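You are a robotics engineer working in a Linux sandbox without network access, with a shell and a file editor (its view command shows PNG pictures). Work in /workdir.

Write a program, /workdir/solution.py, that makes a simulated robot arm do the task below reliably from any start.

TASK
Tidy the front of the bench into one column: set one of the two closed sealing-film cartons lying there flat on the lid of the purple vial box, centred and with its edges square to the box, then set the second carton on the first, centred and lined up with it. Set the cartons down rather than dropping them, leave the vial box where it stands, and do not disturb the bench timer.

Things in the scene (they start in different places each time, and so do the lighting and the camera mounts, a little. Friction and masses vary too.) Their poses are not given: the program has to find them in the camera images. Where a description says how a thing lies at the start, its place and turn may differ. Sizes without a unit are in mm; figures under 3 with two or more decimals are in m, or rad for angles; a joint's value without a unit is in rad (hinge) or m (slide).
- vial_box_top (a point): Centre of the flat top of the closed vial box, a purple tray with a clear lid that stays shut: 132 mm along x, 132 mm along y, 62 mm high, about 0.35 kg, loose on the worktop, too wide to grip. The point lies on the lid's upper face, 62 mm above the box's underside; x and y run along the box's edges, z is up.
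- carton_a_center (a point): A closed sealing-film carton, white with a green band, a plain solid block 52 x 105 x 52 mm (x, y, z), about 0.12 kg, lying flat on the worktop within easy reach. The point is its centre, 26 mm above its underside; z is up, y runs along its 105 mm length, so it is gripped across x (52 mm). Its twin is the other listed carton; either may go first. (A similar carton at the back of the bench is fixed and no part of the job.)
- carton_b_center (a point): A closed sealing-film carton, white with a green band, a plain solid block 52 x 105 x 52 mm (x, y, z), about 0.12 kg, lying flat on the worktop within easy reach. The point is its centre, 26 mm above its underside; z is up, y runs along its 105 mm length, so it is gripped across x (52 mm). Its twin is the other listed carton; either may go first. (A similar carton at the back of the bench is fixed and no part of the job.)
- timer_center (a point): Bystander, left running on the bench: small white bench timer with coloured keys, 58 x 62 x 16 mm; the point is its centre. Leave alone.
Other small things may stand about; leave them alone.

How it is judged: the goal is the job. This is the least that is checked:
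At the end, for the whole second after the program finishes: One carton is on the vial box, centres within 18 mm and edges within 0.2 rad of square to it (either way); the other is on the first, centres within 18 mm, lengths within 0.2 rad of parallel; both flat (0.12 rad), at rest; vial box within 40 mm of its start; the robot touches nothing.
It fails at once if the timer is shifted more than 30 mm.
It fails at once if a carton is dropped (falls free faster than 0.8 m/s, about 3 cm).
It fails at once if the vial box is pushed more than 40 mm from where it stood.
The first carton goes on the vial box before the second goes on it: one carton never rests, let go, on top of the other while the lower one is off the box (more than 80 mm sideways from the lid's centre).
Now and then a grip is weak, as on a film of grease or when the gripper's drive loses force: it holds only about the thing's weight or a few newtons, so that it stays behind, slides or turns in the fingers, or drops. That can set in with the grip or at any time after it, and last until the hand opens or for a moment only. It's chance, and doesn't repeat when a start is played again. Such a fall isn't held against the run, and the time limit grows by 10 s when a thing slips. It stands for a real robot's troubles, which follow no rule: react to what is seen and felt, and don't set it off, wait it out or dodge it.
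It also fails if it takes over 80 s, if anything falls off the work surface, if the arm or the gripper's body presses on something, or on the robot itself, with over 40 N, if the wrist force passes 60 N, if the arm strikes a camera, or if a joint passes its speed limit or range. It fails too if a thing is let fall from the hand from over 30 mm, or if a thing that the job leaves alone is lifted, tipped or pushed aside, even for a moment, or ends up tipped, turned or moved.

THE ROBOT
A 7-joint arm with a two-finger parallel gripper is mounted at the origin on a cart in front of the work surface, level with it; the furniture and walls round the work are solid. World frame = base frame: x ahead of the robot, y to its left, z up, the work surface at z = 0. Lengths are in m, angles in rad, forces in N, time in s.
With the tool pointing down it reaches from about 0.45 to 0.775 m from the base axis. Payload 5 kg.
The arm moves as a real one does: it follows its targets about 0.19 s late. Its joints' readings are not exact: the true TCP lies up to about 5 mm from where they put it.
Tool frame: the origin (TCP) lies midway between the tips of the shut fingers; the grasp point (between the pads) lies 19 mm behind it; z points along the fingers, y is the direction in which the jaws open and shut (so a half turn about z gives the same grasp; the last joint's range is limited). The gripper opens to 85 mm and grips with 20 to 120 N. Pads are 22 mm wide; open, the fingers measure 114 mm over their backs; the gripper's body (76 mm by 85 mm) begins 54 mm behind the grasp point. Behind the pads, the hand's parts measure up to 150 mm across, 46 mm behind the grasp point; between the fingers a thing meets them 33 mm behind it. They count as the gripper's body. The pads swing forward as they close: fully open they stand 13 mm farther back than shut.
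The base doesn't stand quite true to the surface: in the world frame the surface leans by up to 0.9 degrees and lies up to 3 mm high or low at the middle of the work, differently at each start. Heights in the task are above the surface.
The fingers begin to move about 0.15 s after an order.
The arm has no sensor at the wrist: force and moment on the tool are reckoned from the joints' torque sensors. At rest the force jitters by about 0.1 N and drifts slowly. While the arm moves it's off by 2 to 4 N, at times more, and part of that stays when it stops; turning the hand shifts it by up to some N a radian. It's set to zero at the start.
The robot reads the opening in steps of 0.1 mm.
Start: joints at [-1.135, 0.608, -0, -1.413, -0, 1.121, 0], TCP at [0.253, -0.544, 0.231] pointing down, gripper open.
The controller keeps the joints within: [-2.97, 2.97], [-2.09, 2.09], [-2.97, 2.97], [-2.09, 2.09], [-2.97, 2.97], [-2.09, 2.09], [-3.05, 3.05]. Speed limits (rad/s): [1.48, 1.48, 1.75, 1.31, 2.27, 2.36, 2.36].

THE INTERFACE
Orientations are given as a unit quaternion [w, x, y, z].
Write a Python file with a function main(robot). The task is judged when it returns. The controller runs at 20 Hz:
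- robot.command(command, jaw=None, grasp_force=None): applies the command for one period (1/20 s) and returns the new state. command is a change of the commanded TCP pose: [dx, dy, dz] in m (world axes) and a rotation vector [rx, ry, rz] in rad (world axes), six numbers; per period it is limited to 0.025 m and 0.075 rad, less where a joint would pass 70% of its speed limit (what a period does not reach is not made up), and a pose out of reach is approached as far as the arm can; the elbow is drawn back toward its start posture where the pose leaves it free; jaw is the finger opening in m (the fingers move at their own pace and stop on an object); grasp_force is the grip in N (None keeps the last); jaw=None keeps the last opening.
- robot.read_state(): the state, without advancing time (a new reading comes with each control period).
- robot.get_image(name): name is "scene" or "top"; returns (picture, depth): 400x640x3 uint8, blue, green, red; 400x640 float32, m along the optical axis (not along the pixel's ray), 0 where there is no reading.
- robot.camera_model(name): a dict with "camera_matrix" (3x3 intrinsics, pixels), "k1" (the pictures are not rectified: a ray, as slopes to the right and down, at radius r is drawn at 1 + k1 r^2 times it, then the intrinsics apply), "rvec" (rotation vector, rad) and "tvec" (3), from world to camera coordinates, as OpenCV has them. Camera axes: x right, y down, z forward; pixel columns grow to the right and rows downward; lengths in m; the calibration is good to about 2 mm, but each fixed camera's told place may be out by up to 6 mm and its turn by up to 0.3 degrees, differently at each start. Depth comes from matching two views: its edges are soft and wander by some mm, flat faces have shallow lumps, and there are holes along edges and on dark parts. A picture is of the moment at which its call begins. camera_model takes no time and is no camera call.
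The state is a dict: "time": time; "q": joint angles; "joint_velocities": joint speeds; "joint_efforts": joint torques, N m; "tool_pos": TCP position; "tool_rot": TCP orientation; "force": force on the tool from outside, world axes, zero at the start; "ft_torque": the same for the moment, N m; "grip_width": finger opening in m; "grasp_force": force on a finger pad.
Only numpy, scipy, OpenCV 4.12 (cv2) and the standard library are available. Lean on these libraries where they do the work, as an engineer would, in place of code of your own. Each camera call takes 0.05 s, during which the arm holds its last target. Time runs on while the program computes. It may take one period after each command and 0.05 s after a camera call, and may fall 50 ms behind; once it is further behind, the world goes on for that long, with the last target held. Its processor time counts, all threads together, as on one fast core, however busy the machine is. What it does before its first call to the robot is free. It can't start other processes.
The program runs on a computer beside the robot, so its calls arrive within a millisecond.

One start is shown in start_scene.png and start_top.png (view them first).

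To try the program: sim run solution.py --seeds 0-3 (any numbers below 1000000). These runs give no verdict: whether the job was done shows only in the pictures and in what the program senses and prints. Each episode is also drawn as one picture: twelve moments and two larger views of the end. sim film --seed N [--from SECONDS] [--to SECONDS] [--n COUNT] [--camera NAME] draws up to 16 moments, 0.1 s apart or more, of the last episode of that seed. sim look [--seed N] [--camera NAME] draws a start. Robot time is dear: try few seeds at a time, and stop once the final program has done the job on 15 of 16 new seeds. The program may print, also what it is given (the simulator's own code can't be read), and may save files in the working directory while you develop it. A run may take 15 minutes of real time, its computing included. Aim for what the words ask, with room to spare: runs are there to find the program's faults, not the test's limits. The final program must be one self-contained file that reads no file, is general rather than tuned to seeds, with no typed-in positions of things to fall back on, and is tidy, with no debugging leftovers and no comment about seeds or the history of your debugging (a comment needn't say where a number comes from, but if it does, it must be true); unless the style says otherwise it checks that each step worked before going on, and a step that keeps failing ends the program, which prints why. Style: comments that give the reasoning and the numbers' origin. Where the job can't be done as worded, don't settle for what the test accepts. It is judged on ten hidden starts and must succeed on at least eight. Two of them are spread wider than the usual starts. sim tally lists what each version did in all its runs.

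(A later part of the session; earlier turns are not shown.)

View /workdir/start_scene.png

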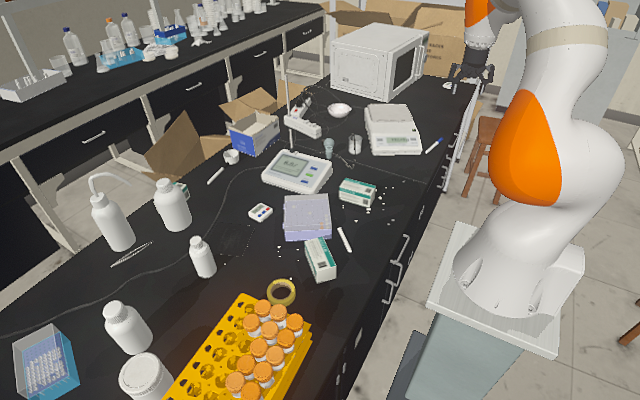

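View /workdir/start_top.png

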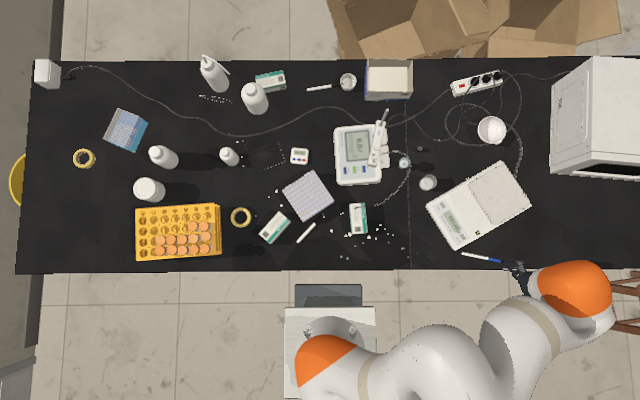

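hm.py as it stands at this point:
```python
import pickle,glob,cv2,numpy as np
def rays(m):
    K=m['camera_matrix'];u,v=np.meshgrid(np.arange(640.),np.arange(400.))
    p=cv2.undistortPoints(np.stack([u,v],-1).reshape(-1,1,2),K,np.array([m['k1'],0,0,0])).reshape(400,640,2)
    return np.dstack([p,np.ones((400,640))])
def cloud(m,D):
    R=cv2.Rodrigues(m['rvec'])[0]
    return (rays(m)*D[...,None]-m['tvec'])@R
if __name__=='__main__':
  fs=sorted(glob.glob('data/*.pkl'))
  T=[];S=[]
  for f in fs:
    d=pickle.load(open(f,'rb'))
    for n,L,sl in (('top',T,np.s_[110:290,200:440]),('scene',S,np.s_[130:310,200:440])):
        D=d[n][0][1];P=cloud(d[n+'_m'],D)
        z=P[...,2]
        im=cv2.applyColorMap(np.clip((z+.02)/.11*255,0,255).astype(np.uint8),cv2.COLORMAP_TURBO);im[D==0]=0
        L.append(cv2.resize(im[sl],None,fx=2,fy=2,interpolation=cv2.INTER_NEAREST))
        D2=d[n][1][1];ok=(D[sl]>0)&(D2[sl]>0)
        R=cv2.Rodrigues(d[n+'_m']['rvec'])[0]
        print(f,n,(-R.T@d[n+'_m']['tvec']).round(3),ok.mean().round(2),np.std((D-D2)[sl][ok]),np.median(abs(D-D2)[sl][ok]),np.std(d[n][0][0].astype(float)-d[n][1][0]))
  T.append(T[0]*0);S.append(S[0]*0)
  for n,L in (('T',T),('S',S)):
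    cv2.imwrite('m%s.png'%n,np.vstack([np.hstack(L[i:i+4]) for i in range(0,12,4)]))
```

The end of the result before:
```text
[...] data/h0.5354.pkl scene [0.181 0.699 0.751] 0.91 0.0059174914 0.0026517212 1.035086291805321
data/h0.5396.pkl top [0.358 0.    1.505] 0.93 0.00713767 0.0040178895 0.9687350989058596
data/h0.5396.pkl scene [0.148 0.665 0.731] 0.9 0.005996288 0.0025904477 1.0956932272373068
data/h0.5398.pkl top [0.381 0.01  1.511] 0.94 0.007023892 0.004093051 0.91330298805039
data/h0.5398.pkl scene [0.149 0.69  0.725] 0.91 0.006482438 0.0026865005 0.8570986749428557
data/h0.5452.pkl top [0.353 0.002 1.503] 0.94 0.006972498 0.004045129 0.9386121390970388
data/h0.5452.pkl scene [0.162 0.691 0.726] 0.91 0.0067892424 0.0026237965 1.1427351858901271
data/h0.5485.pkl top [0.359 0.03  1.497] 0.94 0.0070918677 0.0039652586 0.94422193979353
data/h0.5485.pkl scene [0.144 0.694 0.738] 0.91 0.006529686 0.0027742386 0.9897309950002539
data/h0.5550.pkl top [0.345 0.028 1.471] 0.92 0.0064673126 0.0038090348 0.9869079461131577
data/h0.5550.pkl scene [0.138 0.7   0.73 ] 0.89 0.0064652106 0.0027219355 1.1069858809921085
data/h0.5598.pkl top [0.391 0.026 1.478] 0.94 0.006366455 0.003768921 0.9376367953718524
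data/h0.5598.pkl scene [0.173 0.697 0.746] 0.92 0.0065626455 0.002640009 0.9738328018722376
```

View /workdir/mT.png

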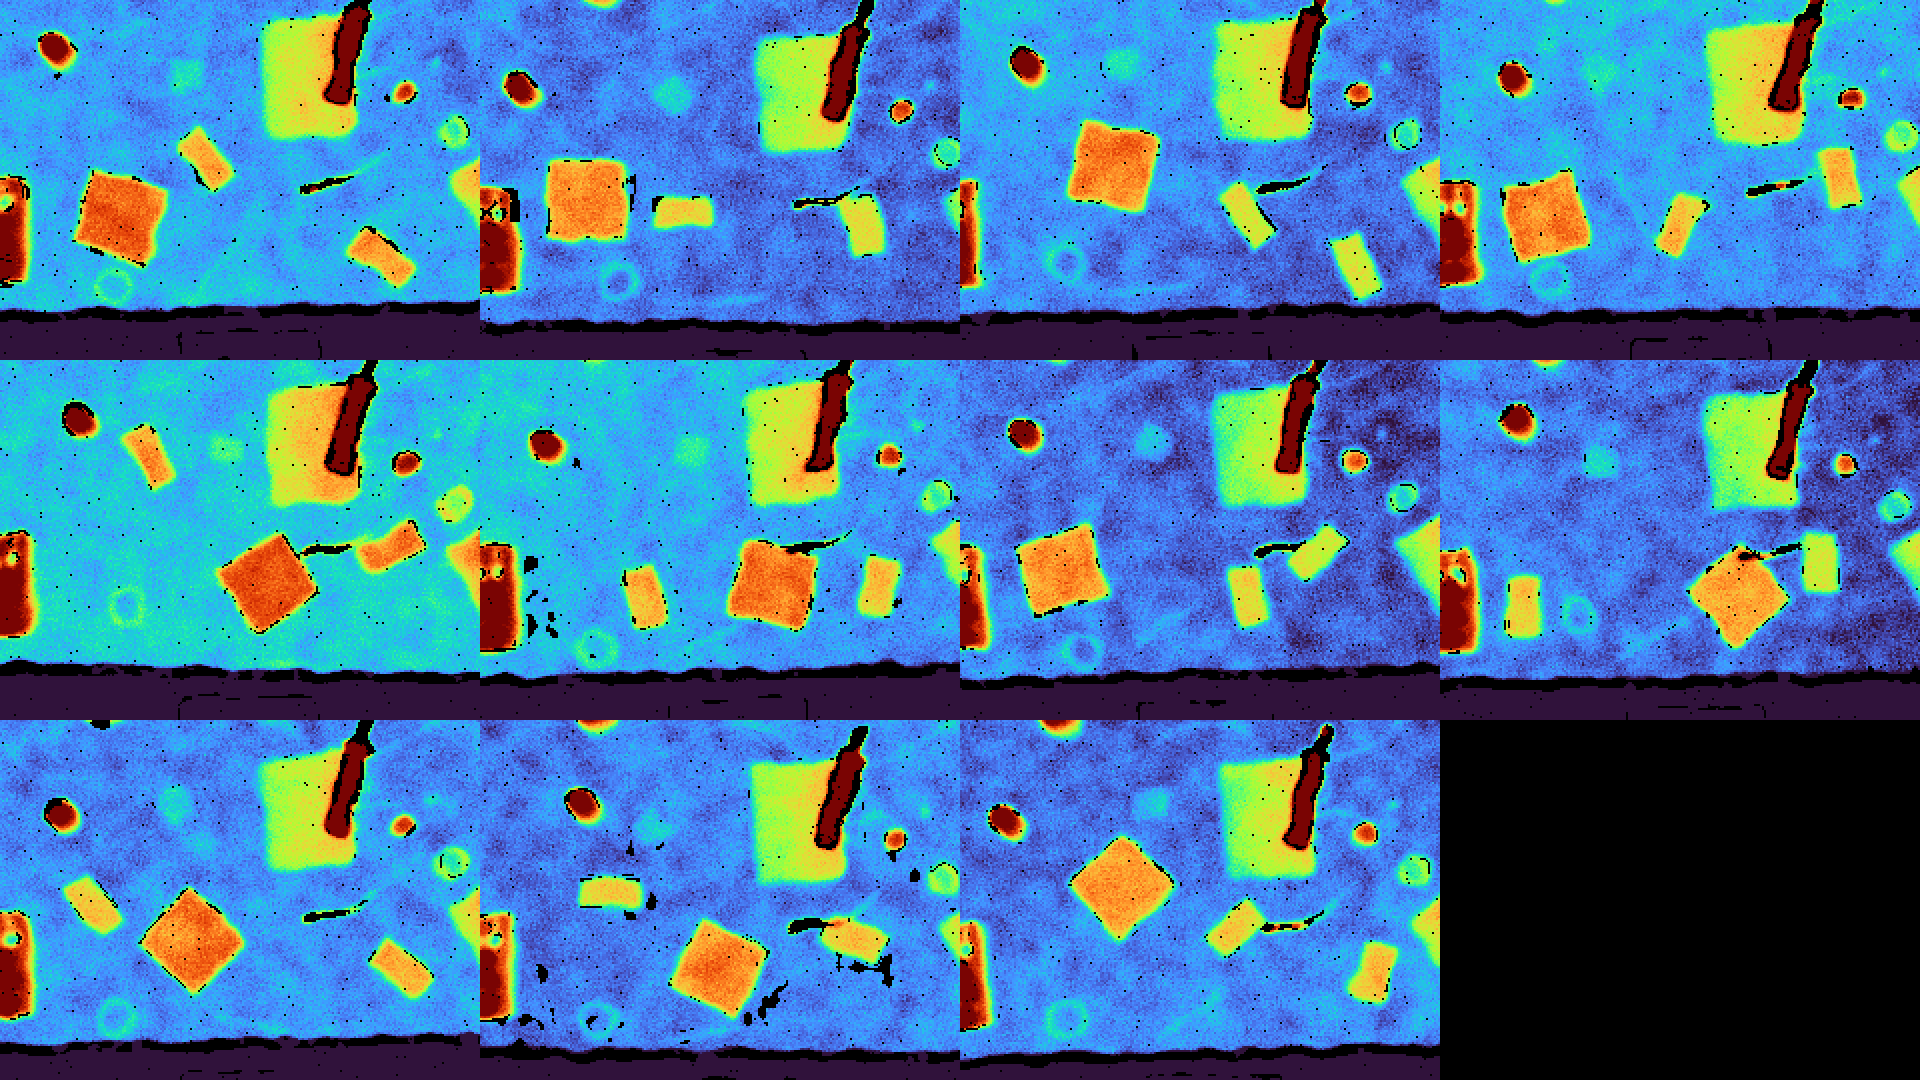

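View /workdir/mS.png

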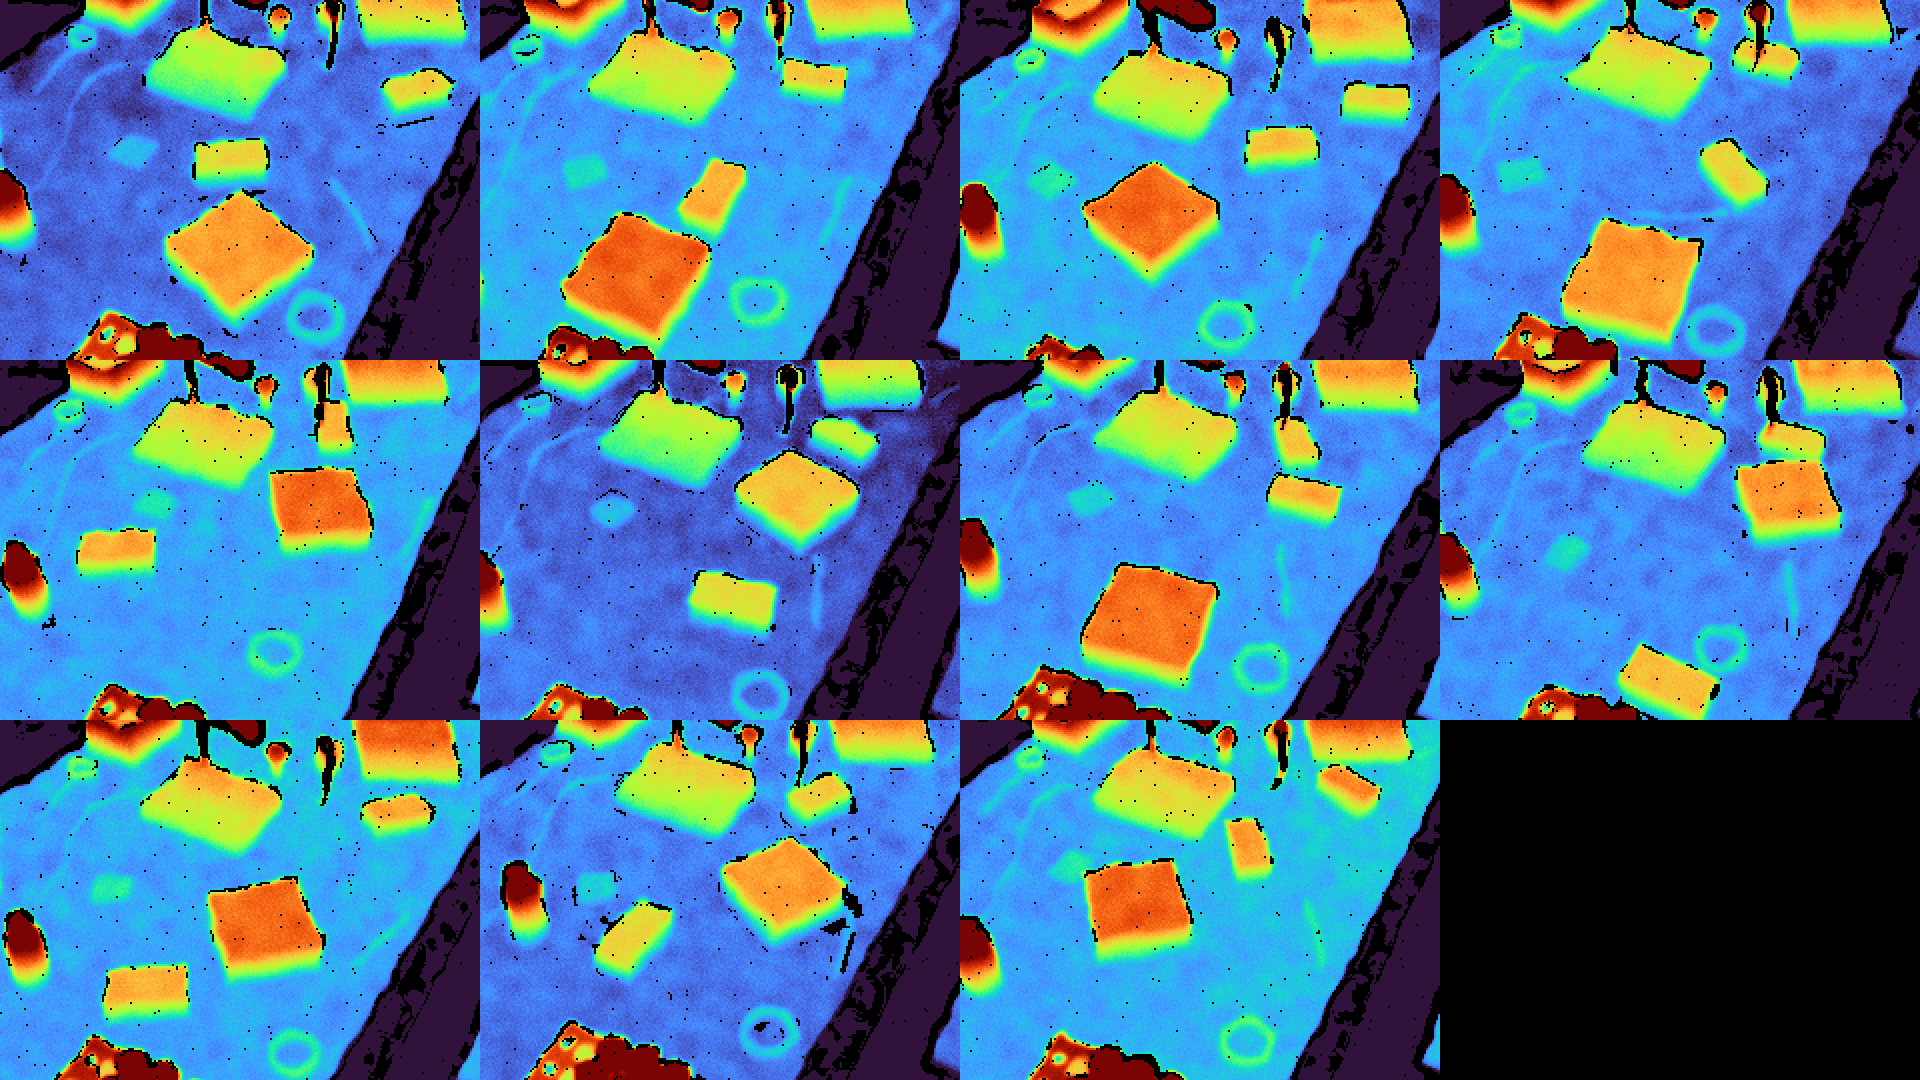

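```bash
cd /workdir; cat > v2.py <<'E'
import pickle,glob,cv2,numpy as np
from hm import *
fs=sorted(glob.glob('data/*.pkl'))
d=pickle.load(open(fs[4],'rb'))
D=np.stack([x[1] for x in d['top']]);D=D.sum(0)/np.maximum((D>0).sum(0),1)
P=cloud(d['top_m'],D)
for n,(u,v) in dict(probe=(372,150),probe2=(378,120),bottle=(240,140),rack=(200,230),rack2=(185,240),cable=(360,205),cable2=(352,206),tape=(254,233),flask=(403,162),beaker=(425,182),bal=(470,210),box=(333,221)).items():
    p=P[v-4:v+5,u-4:u+5][D[v-4:v+5,u-4:u+5]>0];print(n,p[np.argmax(p[:,2])].round(3))
z=P[...,2];im=cv2.applyColorMap(np.clip((z+.02)/.4*255,0,255).astype(np.uint8),cv2.COLORMAP_TURBO);im[D==0]=0
a=cv2.resize(im,None,fx=1.5,fy=1.5)
b=cv2.resize(d['top'][0][0][130:250,260:420],None,fx=5,fy=5,interpolation=cv2.INTER_NEAREST)
cv2.imwrite('m.png',np.hstack([a,b]))
E
python3 v2.py
```

View /workdir/m.png

```text
probe [ 0.671 -0.152  0.212]
probe2 [ 0.753 -0.175  0.224]
bottle [0.703 0.306 0.131]
rack [0.401 0.407 0.137]
rack2 [0.354 0.476 0.13 ]
cable [ 0.505 -0.137  0.049]
cable2 [ 0.494 -0.093  0.079]
tape [0.376 0.245 0.029]
flask [ 0.647 -0.264  0.092]
beaker [ 0.57  -0.343  0.049]
bal [ 0.476 -0.497  0.079]
box [ 0.448 -0.025  0.074]
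```

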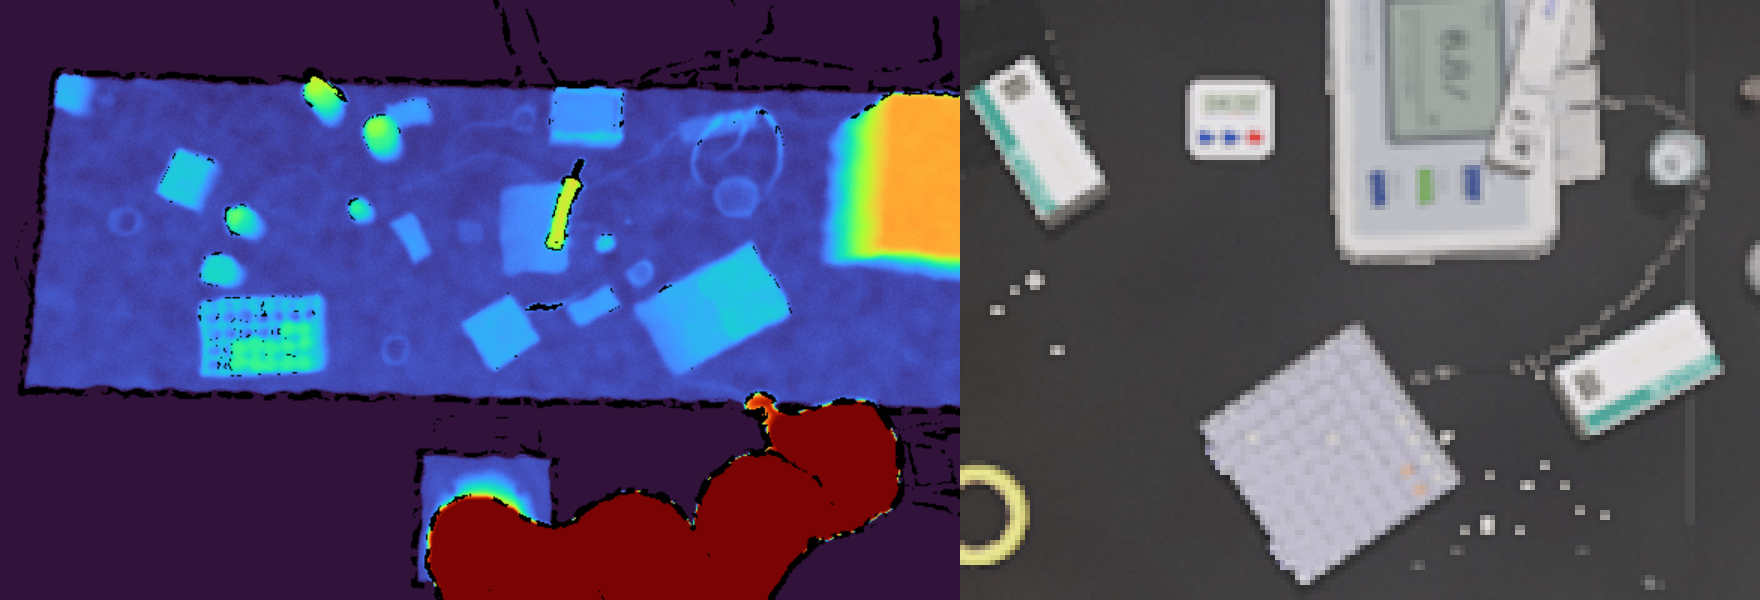

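```bash
cd /workdir; cat > p1.py <<'E'
"""Stack two sealing-film cartons on the lid of the vial box.

The program is a look-act loop. With the arm out of the cameras' way it finds
the box and the cartons, moves the carton that is next in the column, and looks
again, until the column is seen to be right. A slip, a drop or a crooked
placement is thus just another layout for the next round.

Things are modelled as blocks of known size. Depth finds them; the colour
pictures' edges, which are sharper than the depth's, give the last millimetres.
Units are m, rad, N and s.
"""
import itertools
from dataclasses import dataclass, replace

import cv2
import numpy as np
from scipy.optimize import least_squares
from scipy.spatial.transform import Rotation

# Sizes from the task description.
BOX_SIZE = np.array([0.132, 0.132, 0.062])
CARTON_SIZE = np.array([0.052, 0.105, 0.052])
CARTON_WIDTH = CARTON_SIZE[0]
# The arm's stated reach (0.45 to 0.775 m) with a margin. This is what rules out
# the fixed carton at the back of the bench.
REACH = (0.36, 0.82)
UP = np.array([0.0, 0.0, 1.0])


class Failure(Exception):
    """The job cannot go on; the message says why."""


# ------------------------------------------------------------------ geometry

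def turn(rotvec):
    return Rotation.from_rotvec(rotvec).as_matrix()


def rotvec_of(matrix):
    return Rotation.from_matrix(matrix).as_rotvec()


def wrap(angle, period=2 * np.pi):
    return (angle + period / 2) % period - period / 2


def heading(vector):
    return np.arctan2(vector[1], vector[0])


def in_reach(points):
    radius = np.hypot(points[..., 0], points[..., 1])
    return (radius > REACH[0]) & (radius < REACH[1]) & (points[..., 0] > 0.25)


@dataclass(frozen=True, eq=False)
class Block:
    """A cuboid: centre, axes (the columns of rot) and edge lengths."""
    pos: np.ndarray
    rot: np.ndarray
    size: np.ndarray

    def moved(self, shift, rotvec=np.zeros(3)):
        return replace(self, pos=self.pos + shift, rot=turn(rotvec) @ self.rot)

    def local(self, points):
        return (points - self.pos) @ self.rot

    def world(self, points):
        return points @ self.rot.T + self.pos

    def corners(self):
        return self.world(np.array(list(itertools.product((-0.5, 0.5), repeat=3))) * self.size)

    def distance(self, points):
        """Signed distance from the surface, negative inside."""
        q = np.abs(self.local(points)) - self.size / 2
        return np.linalg.norm(np.maximum(q, 0), axis=-1) + np.minimum(q.max(-1), 0)

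    def ray_depth(self, origin, rays):
        """Where each ray enters the block (slab test); inf where it misses."""
        start, step = self.local(origin), rays @ self.rot + 1e-12
        a, b = (-self.size / 2 - start) / step, (self.size / 2 - start) / step
        enter, leave = np.minimum(a, b).max(-1), np.maximum(a, b).min(-1)
        return np.where(enter < leave, enter, np.inf)

    def outline(self, eye, spacing=0.004):
        """Points along the silhouette seen from eye, and each one's edge direction."""
        half, eye = self.size / 2, self.local(eye)
        points, directions = [], []
        for k, (i, j) in enumerate(((1, 2), (0, 2), (0, 1))):
            for si, sj in itertools.product((-1, 1), repeat=2):
                # On the silhouette just one of the edge's two faces is turned to the eye.
                if (si * eye[i] > half[i]) != (sj * eye[j] > half[j]):
                    along = np.arange(-half[k] + spacing, half[k] - spacing / 2, spacing)
                    edge = np.zeros((len(along), 3))
                    edge[:, k], edge[:, i], edge[:, j] = along, si * half[i], sj * half[j]
                    points.append(edge)
                    directions.append(np.tile(np.eye(3)[k], (len(along), 1)))
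        return np.vstack(points), np.vstack(directions)

    @property
    def yaw(self):
        """Heading of the y axis, which for a carton is its length."""
        return heading(self.rot[:, 1])


# ------------------------------------------------------------------- cameras

class Camera:
    """A fixed camera whose told pose can be corrected."""

    def __init__(self, robot, name):
        model = robot.camera_model(name)
        self.robot, self.name = robot, name
        self.matrix, self.k1 = np.asarray(model["camera_matrix"], float), float(model["k1"])
        self.rot = turn(np.ravel(model["rvec"])).T          # camera axes in the world
        self.pos = -self.rot @ np.ravel(model["tvec"])
        pixels = np.dstack(np.meshgrid(np.arange(640.0), np.arange(400.0)))
        slopes = cv2.undistortPoints(pixels.reshape(-1, 1, 2), self.matrix,
                                     np.array([self.k1, 0, 0, 0]))
        # With z = 1, depth times ray is the point.
        self.rays = np.dstack([slopes.reshape(400, 640, 2), np.ones((400, 640))])

    def correct(self, shift, rotvec=np.zeros(3), pivot=np.zeros(3)):
        """Move the camera, and with it all that it sees, rigidly about pivot."""
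        self.pos = turn(rotvec) @ (self.pos - pivot) + pivot + shift
        self.rot = turn(rotvec) @ self.rot

    def project(self, points):
        p = (points - self.pos) @ self.rot
        slope = p[:, :2] / p[:, 2:]
        slope = slope * (1 + self.k1 * (slope ** 2).sum(1, keepdims=True))
        return slope @ self.matrix[:2, :2].T + self.matrix[:2, 2]

    def look(self, frames=3):
        """Average some frames: one alone has about 4 mm of depth noise."""
        pictures, depths = zip(*(self.robot.get_image(self.name) for _ in range(frames)))
        count = np.count_nonzero(depths, axis=0)
        depth = np.where(count > frames / 2, np.sum(depths, 0) / np.maximum(count, 1), np.nan)
        return View(self, np.mean(pictures, 0, dtype=np.float32), depth)


@dataclass
class View:
    camera: Camera
    picture: np.ndarray
    depth: np.ndarray       # nan where there is no reading

    def rays(self, window=np.s_[:, :]):
        return self.camera.rays[window] @ self.camera.rot.T

    def points(self, window=np.s_[:, :]):
        return self.camera.pos + self.rays(window) * self.depth[window][..., None]

    def window(self, block, margin=8):
        """The part of the picture round a block."""
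        pixels = self.camera.project(block.corners())
        u0, v0 = np.clip(pixels.min(0) - margin, 0, [636, 396]).astype(int)
        u1, v1 = np.clip(pixels.max(0) + margin, [u0 + 3, v0 + 3], [640, 400]).astype(int)
        return np.s_[v0:v1, u0:u1]

    def bright(self, window=np.s_[:, :]):
        """Box and cartons are light; the worktop and the fingers are nearly black."""
        return self.picture[window].max(-1) > 85

    def green(self, window=np.s_[:, :]):
        """The cartons' band is a blue-green: green and blue both well above red."""
        b, g, r = np.moveaxis(self.picture[window], -1, 0)
        return (g > r + 25) & (b > r + 15) & (g > b - 5)


@dataclass
class Bench:
    """The worktop's plane, z = slope . (x, y) + offset."""
    slope: np.ndarray
    offset: float

    def z_at(self, points):
        return points[..., :2] @ self.slope + self.offset

    def height(self, points):
        return points[..., 2] - self.z_at(points)

    @property
    def normal(self):
        normal = np.append(-self.slope, 1.0)
        return normal / np.linalg.norm(normal)

    def lay(self, size, xy, yaw, level=0.0):
        """A block lying flat with its underside `level` above the worktop."""
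        pos = np.append(xy[:2], self.z_at(xy) + level + size[2] / 2)
        rot = turn(np.cross(UP, self.normal)) @ turn(UP * (yaw - np.pi / 2))
        return Block(pos, rot, size)


def level_cameras(views):
    """Fit the worktop in each view and make the cameras agree on the mean plane.

    The two cameras' errors are independent, so the mean is better than either.
    """
    planes, middles = [], []
    for view in views:
        points = view.points(np.s_[::3, ::3])
        points = points[in_reach(points) & (np.abs(points[..., 2]) < 0.03)
                        & (np.abs(points[..., 1]) < 0.45) & ~view.bright(np.s_[::3, ::3])]
        if len(points) < 200:
            raise Failure(f"the {view.camera.name} camera does not see the worktop")
        design = np.c_[points[:, :2], np.ones(len(points))]
        planes.append(least_squares(lambda p: design @ p - points[:, 2], np.zeros(3),
                                    loss="cauchy", f_scale=0.003).x)
        middles.append(points.mean(0))
    mean, middle = np.mean(planes, 0), np.mean(middles, 0)
    bench = Bench(mean[:2], mean[2])
    for view, plane in zip(views, planes):
        seen = Bench(plane[:2], plane[2])
        view.camera.correct(UP * (bench.z_at(middle) - seen.z_at(middle)),
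                            np.cross(seen.normal, bench.normal), middle)
    return bench


# -------------------------------------------------------------- block fitting

ALL_SIX = [0, 1, 2, 3, 4, 5]    # free parameters: shift x, y, z and turn about x, y, z
FLAT = [0, 1, 5]


def solve(block, free, residuals):
    """Robust least squares over the free pose parameters; residuals are in sigmas."""
    def pose(x):
        delta = np.zeros(6)
        delta[free] = x
        return block.moved(delta[:3], delta[3:])

    # A weak pull to the start keeps what the views do not show from wandering.
    scale = np.array([0.01, 0.01, 0.01, 0.2, 0.2, 0.2])[free]
    fit = least_squares(lambda x: np.concatenate([residuals(pose(x)), x / scale]),
                        np.zeros(len(free)), x_scale=scale, loss="cauchy", ftol=1e-3, max_nfev=12)
    return pose(fit.x)


def own_points(view, block, bench, others, gate):
    """The light points within gate of the block that nothing else explains better."""
    window = view.window(block)
    points = view.points(window)[view.bright(window)]
    distance = np.abs(block.distance(points))
    keep = (distance < gate) & (bench.height(points) > 0.012)
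    for other in others:
        keep &= other.distance(points) > np.maximum(distance, 0.005)
    points = points[keep]
    return points[::1 + len(points) // 500]


def fit_depth(views, block, bench, others=(), free=ALL_SIX, gates=(0.02, 0.012)):
    """Pull the block's surface onto the depth points near it."""
    for gate in gates:
        points = np.vstack([own_points(view, block, bench, others, gate) for view in views])
        block = solve(block, free, lambda b: b.distance(points) / 0.004)
    return block


def find_edges(view, block, others, reach):
    """Match the block's silhouette to colour edges up to `reach` pixels off it.

    Returns the silhouette points (block frame), their normals in the picture
    and where along each normal the edge lies.
    """
    camera = view.camera
    local, direction = block.outline(camera.pos)
    points = block.world(local)
    pixels = camera.project(points)
    tangent = camera.project(block.world(local + 0.001 * direction)) - pixels
    normal = tangent[:, ::-1] * [1, -1] / np.linalg.norm(tangent, axis=1, keepdims=True)
    normal *= np.sign(((pixels - camera.project(block.pos[None])) * normal).sum(1, keepdims=True))

    steps = np.arange(-reach - 1, reach + 1.01, 0.25)
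    line = (pixels[:, None] + steps[:, None] * normal[:, None]).astype(np.float32)
    colours = cv2.remap(view.picture, line[..., 0], line[..., 1], cv2.INTER_LINEAR)
    # Colour change over two pixels. The brightest channel is used, since in it the
    # green band stands out less from the white than the carton does from its ground.
    value = colours.max(-1)
    contrast = np.abs(value[:, 8:] - value[:, :-8])
    weight = np.maximum(contrast - 0.7 * contrast.max(1, keepdims=True), 0) + 1e-6
    offset = weight @ steps[4:-4] / weight.sum(1)

    # Leave out faint edges, and points that something nearer to the camera hides.
    keep = contrast.max(1) > 15
    u, v = np.clip(np.rint(pixels), 0, [639, 399]).astype(int).T
    keep &= ~(view.depth[v, u] < (points - camera.pos) @ camera.rot[:, 2] - 0.02)
    for other in others:
        keep &= other.ray_depth(camera.pos, points - camera.pos) > 0.995
    return local[keep], normal[keep], ((pixels * normal).sum(1) + offset)[keep]


def fit_edges(views, block, bench, others=(), free=ALL_SIX):
    """Refine a pose with the colour edges, the depth still holding the faces."""
    for reach in (2.5, 1.5):
        points = np.vstack([own_points(view, block, bench, others, 0.008) for view in views])
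        edges = [(view.camera, *find_edges(view, block, others, reach)) for view in views]

        def residuals(b):
            # Depth errors are shared by neighbouring pixels, hence the wide 10 mm sigma.
            return np.concatenate([b.distance(points) / 0.01] + [
                ((camera.project(b.world(local)) * normal).sum(1) - place) / 0.6
                for camera, local, normal, place in edges])

        block = solve(block, free, residuals)
    return block


def evidence(views, block):
    """Shares of the block's pixels where the depth meets it, and where it passes through."""
    gaps = []
    for view in views:
        window = view.window(block, 0)
        expected = block.ray_depth(view.camera.pos, view.rays(window))
        # The outermost pixels are left out, as the depth's edges are soft.
        inner = cv2.erode(np.isfinite(expected).astype(np.uint8), np.ones((3, 3)), borderValue=0) > 0
        gaps.append(view.depth[window][inner] - expected[inner])
    gaps = np.concatenate(gaps)
    count = max(len(gaps), 1)
    return np.sum(np.abs(gaps) < 0.012) / count, np.sum(gaps > 0.018) / count


def confirmed(views, block, least_seen=0.45):
    met, passed = evidence(views, block)
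    return met > least_seen and passed < 0.12


# ------------------------------------------------------------- first survey

CELL = 0.004    # of the plan-view grid; about one pixel of the top camera
GRID_ORIGIN, GRID_SHAPE = np.array([0.2, -0.8]), (170, 400)


def flat_candidates(top, bench, size, count):
    """Best places for a block lying on the worktop, by template matching in plan view."""
    points = top.points()
    points = points[in_reach(points) & top.bright()
                    & (np.abs(bench.height(points) - size[2]) < 0.016)]
    cells = np.rint((points[:, :2] - GRID_ORIGIN) / CELL).astype(int)
    plan = np.zeros(GRID_SHAPE, np.float32)
    plan[tuple(cells[((cells >= 0) & (cells < GRID_SHAPE)).all(1)].T)] = 1
    plan = cv2.morphologyEx(plan, cv2.MORPH_CLOSE, np.ones((3, 3)))

    # The template wants the top face filled and a 16 mm ring round it empty.
    offsets = np.dstack(np.mgrid[-30:31, -30:31]) * CELL
    yaws = np.arange(0, np.pi, np.pi / 18)
    scores = []
    for yaw in yaws:
        rot = turn(UP * (yaw - np.pi / 2))[:2, :2]
        outside = (np.abs(offsets @ rot) - size[:2] / 2).max(-1)
        face, ring = outside < 0, (outside > 0.002) & (outside < 0.018)
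        scores.append(cv2.filter2D(plan, -1, face / face.sum() - ring / ring.sum(),
                                   borderType=cv2.BORDER_CONSTANT))
    best, best_yaw = np.max(scores, 0), yaws[np.argmax(scores, 0)]

    for _ in range(count):
        i, j = np.unravel_index(best.argmax(), best.shape)
        if best[i, j] < 0.45:
            return
        yield bench.lay(size, GRID_ORIGIN + CELL * np.array([i, j]), best_yaw[i, j])
        cv2.circle(best, (int(j), int(i)), int(0.045 / CELL), 0, -1)


def first_survey(views):
    """Find the worktop, the box and both cartons, and bring the cameras into register."""
    top, scene = views
    bench = level_cameras(views)

    def banded(block):
        window = top.window(block, 1)
        return top.green(window).sum() > 15

    boxes = [block for block in flat_candidates(top, bench, BOX_SIZE, 3) if confirmed([top], block)]
    if not boxes:
        raise Failure("the vial box was not found")
    cartons = [block for block in flat_candidates(top, bench, CARTON_SIZE, 6)
               if banded(block) and boxes[0].distance(block.pos) > 0]
    if len(cartons) < 2:
        raise Failure(f"found {len(cartons)} of the two cartons")
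    blocks = [boxes[0]] + cartons[:2]

    def fit(used, block):
        others = [other for other in blocks if np.linalg.norm(other.pos - block.pos) > 0.04]
        return fit_edges(used, fit_depth(used, block, bench, others, FLAT), bench, others, FLAT)

    # Each camera places the same three things a little differently. Meeting halfway
    # makes their pictures usable together and averages their errors.
    blocks = [fit([top], block) for block in blocks]
    shift = np.median([fit([scene], block).pos - block.pos for block in blocks], axis=0)
    top.camera.correct(shift / 2)
    scene.camera.correct(-shift / 2)
    blocks = [fit(views, block.moved(shift / 2)) for block in blocks]
    return bench, blocks[0], blocks[1:]
E
cat > t1.py <<'E'
import pickle,glob,cv2,numpy as np,time
import p1 as S
np.set_printoptions(precision=1,suppress=True)
class Fake:
    def __init__(s,d): s.d=d;s.k=0
    def camera_model(s,n): return s.d[n+'_m']
    def get_image(s,n): s.k+=1; return s.d[n][s.k%3]
def draw(v,blocks,sl,f=3):
    im=cv2.resize(v.picture.astype(np.uint8)[sl],None,fx=f,fy=f,interpolation=cv2.INTER_CUBIC)
    for b in blocks:
        for p in v.camera.project(b.world(b.outline(v.camera.pos,.008)[0])):
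            cv2.circle(im,(int(round((p[0]-sl[1].start+.5)*f-.5)),int(round((p[1]-sl[0].start+.5)*f-.5))),1,(0,0,255),-1)
    return im
if __name__=='__main__':
  L=[]
  for f in sorted(glob.glob('data/[gh]*.pkl')):
    r=Fake(pickle.load(open(f,'rb')));t=time.process_time()
    cams=[S.Camera(r,n) for n in('top','scene')];p0=[c.pos.copy() for c in cams];views=[c.look() for c in cams]
    bench,box,cs=S.first_survey(views)
    print(f,'t %.2f'%(time.process_time()-t),'slope',bench.slope*1000,'z',round(bench.z_at(box.pos)*1000,1),'cam corr',[(c.pos-p)*1000 for c,p in zip(cams,p0)])
    B=[box]+cs
    for b in B:
        o=[x for x in B if x is not b];s=''
        for v in views:
            d=S.fit_depth([v],b,bench,o,S.FLAT);e=S.fit_edges([v],d,bench,o,S.FLAT)
            s+=' | d %s e %s'%tuple(np.append((x.pos-b.pos)[:2]*1000,np.degrees(x.yaw-b.yaw)) for x in(d,e))
        e=S.fit_edges(views[1:],S.fit_depth(views[1:],b,bench,o),bench,o)
        print('  ',b.pos*1000,'r%.3f'%np.hypot(*b.pos[:2]),np.array(S.evidence(views,b))*100,s,'| 6dof',(e.pos-b.pos)*1000,np.degrees(S.rotvec_of(e.rot@b.rot.T)))
    L.append(np.vstack([draw(views[0],B,np.s_[140:270,220:430]),draw(views[1],B,np.s_[140:310,230:440])]))
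  cv2.imwrite('m.png',np.hstack([L[i] for i in(1,3,7)]))
E
OMP_NUM_THREADS=1 python3 t1.py
```

View /workdir/m.png

```text
data/g0_871.pkl t 0.28 slope [-11.4   1.2] z 0.5 cam corr [array([ 2.5, -1.5, -4.4]), array([-3.1,  2.7,  5.6])]
   [448.7 228.4  31.6] r0.503 [97.8  1.1]  | d [0.7 2.6 0.6] e [-0.2  0.1  0.1] | d [-0.2 -1.1 -0.3] e [ 0.1 -0.1 -0. ] | 6dof [0.  0.2 0.3] [-0.2  0.4 -0.2]
   [ 366.5 -219.4   27. ] r0.427 [95.1  1.8]  | d [ 1.  -1.2  0.8] e [ 0.1 -0.3 -0. ] | d [-0.1 -2.1 -0.8] e [-0.2  0.4 -0.2] | 6dof [ 0.1 -1.2 -1.4] [ 0.2  0.7 -0.5]
   [547.6  82.3  25.3] r0.554 [95.  2.]  | d [-1.   0.4 -2.2] e [-0.   0.  -0.1] | d [-0.8 -1.5 -1.2] e [-0.   0.   0.1] | 6dof [-0.1  0.   0.1] [ 1.   2.1 -1.3]
data/g1_870.pkl t 0.28 slope [-2.1 10.4] z 1.7 cam corr [array([-2.9, -3.8,  3.6]), array([ 4.2,  2.6, -5. ])]
   [495.2 274.4  32.7] r0.566 [98.8  0.2]  | d [0.8 1.6 1.3] e [ 0.7  0.3 -0.2] | d [ 0.6 -0.7  0.2] e [-0.1 -0.1  0. ] | 6dof [ 0.3 -0.7 -1.1] [-0.1 -0.3  0.1]
   [ 453.  -206.7   22.7] r0.498 [93.9  1.3]  | d [ 1.2 -0.3  3. ] e [-0.5 -1.9  0.3] | d [ 1.4  1.6 -0.6] e [ 0.1  2.8 -1.1] | 6dof [ 0.6  1.7 -1.2] [-0.6  0.5 -1.5]
   [477.9 106.9  26. ] r0.490 [94.5  1.9]  | d [-0.2  0.7 -0.7] e [ 0.   0.1 -0.4] | d [ 0.8 -1.5  1.2] e [-0.   0.1  0.1] | 6dof [ 0.1 -0.2 -0.3] [ 0.6 -0.7  0.2]
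data/h0.5335.pkl t 0.26 slope [10.4 12.9] z 1.8 cam corr [array([0.7, 2.8, 2.4]), array([ 2.3, -2.8, -3.3])]
   [534.3 158.1  32.9] r0.557 [97.2  1.2]  | d [ 1.6  2.7 -0.2] e [0.2 2.1 0.4] | d [ 1.2 -2.9 -0.2] e [ 0.1 -1.3 -0.3] | 6dof [ 0.7 -2.2 -1.2] [ 0.4  0.3 -0.3]
   [ 358.1 -257.4   20.6] r0.441 [93.   2.6]  | d [-1.2 -2.8  0.3] e [-0.3 -1.7  0.6] | d [ 0.1  0.9 -0.3] e [ 0.1  1.4 -0.4] | 6dof [ 0.2  0.4 -0.9] [ 2.6  2.4 -1.2]
   [448.  -72.5  24. ] r0.454 [94.7  1.7]  | d [ 0.2  1.1 -2.4] e [-0.  -0.   0.6] | d [ 0.2 -0.5  0.6] e [-0.   0.  -0.7] | 6dof [ 0.2 -0.6 -0.5] [ 1.6  2.8 -1.5]
data/h0.5353.pkl t 0.26 slope [15.8  0.7] z -0.9 cam corr [array([-2.2,  3.6, -2.6]), array([ 0.2, -3. ,  3.7])]
   [456.5 269.9  30. ] r0.530 [95.9  1.4]  | d [0.1 1.8 1.7] e [0.7 0.5 0.2] | d [-0.4  0.2  0.9] e [-0.2 -0.   0. ] | 6dof [-0.5  0.3  0.5] [-0.5  0.2 -0.1]
   [ 518.  -251.3   25.7] r0.576 [90.5  0.9]  | d [ 2.5 -1.4  0.8] e [-0.  -0.5 -0.2] | d [0.6 0.1 0.3] e [-0.   0.7  0.2] | 6dof [ 0.   0.7 -0.3] [2.4 0.9 0.3]
   [439.   33.8  24.6] r0.440 [96.3  0.5]  | d [-0.1  0.9  1. ] e [-0.   0.1 -0.3] | d [1.2 0.2 1. ] e [0.  0.  0.2] | 6dof [ 0.1 -0.3 -0.4] [ 2.2 -1.2  0.3]
data/h0.5354.pkl t 0.25 slope [-8.2 -0.1] z 8.0 cam corr [array([-0.4,  0.9, -3.5]), array([-1. , -1.1,  3.7])]
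   [442.6 -29.1  39. ] r0.444 [96.9  1.2]  | d [-0.4 -0.4  0.1] e [-0.  -0.   0.2] | d [-0.1 -1.4 -0.6] e [-0.  -0.  -0.2] | 6dof [ 0.2 -0.6 -0.6] [-0.   0.2 -0.3]
   [ 506.8 -246.6   33.5] r0.564 [92.7  0.1]  | d [ 0.4  1.1 -0.3] e [0.3 0.1 0.3] | d [1.1 1.  1.6] e [-0.9 -0.3 -1.3] | 6dof [-1.1 -1.4 -1.3] [-0.9  1.3 -1.8]
   [665.9 187.8  32.2] r0.692 [96.3  1.5]  | d [-1.1  0.6 -2.5] e [-1.4 -0.8 -0. ] | d [ 0.8 -0.   0.2] e [ 0.2 -0.   0.2] | 6dof [ 0.2 -0.   0.1] [2.6 0.6 0.8]
data/h0.5396.pkl t 0.25 slope [ 5.2 12.1] z -3.6 cam corr [array([-2.4, -0.1, -6.1]), array([ 2.8, -0.6,  5.4])]
   [436.  -60.6  27.4] r0.440 [98.7  0.3]  | d [ 0.6 -0.7  0.3] e [ 0.1 -0.2 -0.2] | d [-1.2 -1.7  0.2] e [-0.1  0.1  0.1] | 6dof [ 0.1 -0.3 -0.5] [-0.5  0.1 -0.1]
   [422.5 165.9  25.1] r0.454 [97.1  1. ]  | d [0.1 1.8 0.5] e [ 0.1  0.6 -0.3] | d [-0.3 -0.9 -0.5] e [ 0.1 -0.4  0.1] | 6dof [ 0.1 -0.4  0.1] [ 1.7 -0.4  0.6]
   [ 429.  -244.4   20.1] r0.494 [92.7  2.2]  | d [ 0.4 -0.8 -0.9] e [-0.3  0.  -0.1] | d [ 3.3 -2.4  2. ] e [0.3 0.  0.2] | 6dof [ 0.8 -1.5 -1.5] [ 0.3 -0.8  0.8]
data/h0.5398.pkl t 0.25 slope [-8.2  8.3] z -0.3 cam corr [array([1.2, 2.5, 3.6]), array([-0.4, -1.1, -2.6])]
   [472.2 256.1  30.8] r0.537 [96.4  1.2]  | d [ 2.4  3.5 -0.6] e [0.1 2.3 0. ] | d [ 0.8 -0.3 -0.3] e [ 0.1 -0.9 -0. ] | 6dof [ 0.  -0.8  0.2] [-0. -0. -0.]
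   [418.5 -75.4  23.5] r0.425 [96.4  0.4]  | d [-0.4  1.5 -0.4] e [-0. -0. -0.] | d [ 0.1 -1.2  0.1] e [ 0. -0. -0.] | 6dof [ 0.  -0.  -0.2] [ 3.8  1.7 -0.5]
   [ 493.6 -201.6   21.8] r0.533 [93.6  1.8]  | d [-0.1  0.2  0.2] e [-0.2 -0.4  1.2] | d [-1.  -0.7 -3.4] e [-0.3  0.6 -0.7] | 6dof [-0.3  0.4 -0.4] [ 0.9 -2.6 -0.8]
data/h0.5452.pkl t 0.24 slope [ 0. 11.] z -5.0 cam corr [array([4.3, 2.3, 2.5]), array([-3.8, -0.4, -0.9])]
   [429.4 -77.5  26. ] r0.436 [96.6  0.4]  | d [-0.1 -1.  -0.2] e [ 0.   0.  -0.1] | d [ 0.  -1.1  1. ] e [-0.   0.   0.1] | 6dof [ 0.1 -0.2 -0.2] [-0.2  0.1  0. ]
   [ 487.2 -226.5   19.4] r0.537 [81.6  1.4]  | d [-0.2  1.4 -1.2] e [-0.9 -0.1 -0.3] | d [-0.9 -1.3 -1. ] e [1.  0.1 1.2] | 6dof [ 1.3 -0.4 -0.5] [ 2.  -1.2  2.6]
   [416.  302.2  25.2] r0.514 [97.3  0.8]  | d [3.1 2.8 0.8] e [1.8 1.6 0.8] | d [ 0.  -0.1  1.1] e [-0.4 -0.3  0.2] | 6dof [-0.3 -0.5 -0.4] [ 3.3 -0.   1. ]
data/h0.5485.pkl t 0.24 slope [-3.7 -4. ] z 2.6 cam corr [array([-3.7,  3.7,  1.4]), array([ 0.7, -2.3,  0.7])]
   [461.5 107.7  33.6] r0.474 [96.2  1.8]  | d [ 0.6 -0.4  0.2] e [-0.  -0.   0.1] | d [-2.  -2.   0.1] e [-0.  -0.  -0.1] | 6dof [ 0.2 -0.5 -0.5] [ 0.2  1.1 -0.5]
   [ 404.2 -257.2   30.3] r0.479 [95.6  1.8]  | d [-1.6 -2.5 -0.2] e [-0.3 -1.5 -0.4] | d [-0.9  0.  -0.1] e [ 0.2  2.2 -0.1] | 6dof [ 0.5  0.8 -1.2] [ 1.  -0.2  0.4]
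   [529.7 281.9  27.6] r0.600 [97.3  1.1]  | d [ 0.5  3.1 -0.6] e [ 0.9  1.5 -0.4] | d [2.3 1.5 0.7] e [ 0.  -0.4 -0.1] | 6dof [-0.1 -0.3  0.1] [-1.8 -1.8  0.1]
data/h0.5550.pkl t 0.24 slope [ 3.7 -7.1] z -2.7 cam corr [array([ 0.7,  0.7, -0.3]), array([-1.1, -0.5,  0.6])]
   [420.   32.6  28.2] r0.421 [95.4  1.8]  | d [-0.3 -0.7  1. ] e [-1.1 -0.   0.1] | d [-1.2 -3.1 -0.3] e [ 0.4 -0.  -0.1] | 6dof [ 0.7 -0.6 -0.7] [ 0.1  0.4 -0.3]
   [ 471.6 -202.3   25.1] r0.513 [95.3  1.8]  | d [ 0.7 -0.4  0.6] e [ 0.1 -0.1  0.5] | d [-2.1 -4.5  0.1] e [-0.2 -0.  -0.5] | 6dof [ 0.3 -0.4 -0.8] [-0.   2.9 -1.3]
   [549.4 224.9  22.4] r0.594 [94.7  1.8]  | d [ 0.1  2.2 -1.9] e [ 0.1  0.9 -0.3] | d [-0.3  0.8  0.1] e [ 0.1 -0.5  0.1] | 6dof [ 0.1 -0.5  0. ] [0.5 0.1 0.3]
data/h0.5598.pkl t 0.25 slope [-12.   -4.3] z 1.2 cam corr [array([-1. ,  1.6,  4.2]), array([-0.3, -0.6, -2.9])]
   [570.8 157.5  32.2] r0.592 [96.8  1. ]  | d [1.5 1.9 0.4] e [ 0.5  0.1 -0.5] | d [-0.6 -3.  -0.1] e [-0.2  0.1  0.1] | 6dof [ 0.1 -0.5 -0.7] [ 0.8 -0.1  0.4]
   [ 408.4 -274.6   31. ] r0.492 [88.8  4.5]  | d [-0.4 -3.9  0.3] e [-1.8 -1.6  0.3] | d [3.6 0.6 0. ] e [1.9 1.7 1.5] | 6dof [ 2.1  0.8 -1. ] [3.2 0.1 0.7]
   [493.  -41.2  29. ] r0.495 [93.   2.3]  | d [0.  0.5 0.9] e [ 0.   0.  -0.3] | d [ 0.3 -2.1 -0.9] e [0.  0.  0.2] | 6dof [ 0.5 -1.3 -1.5] [-0.7  0.7  0.3]
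```

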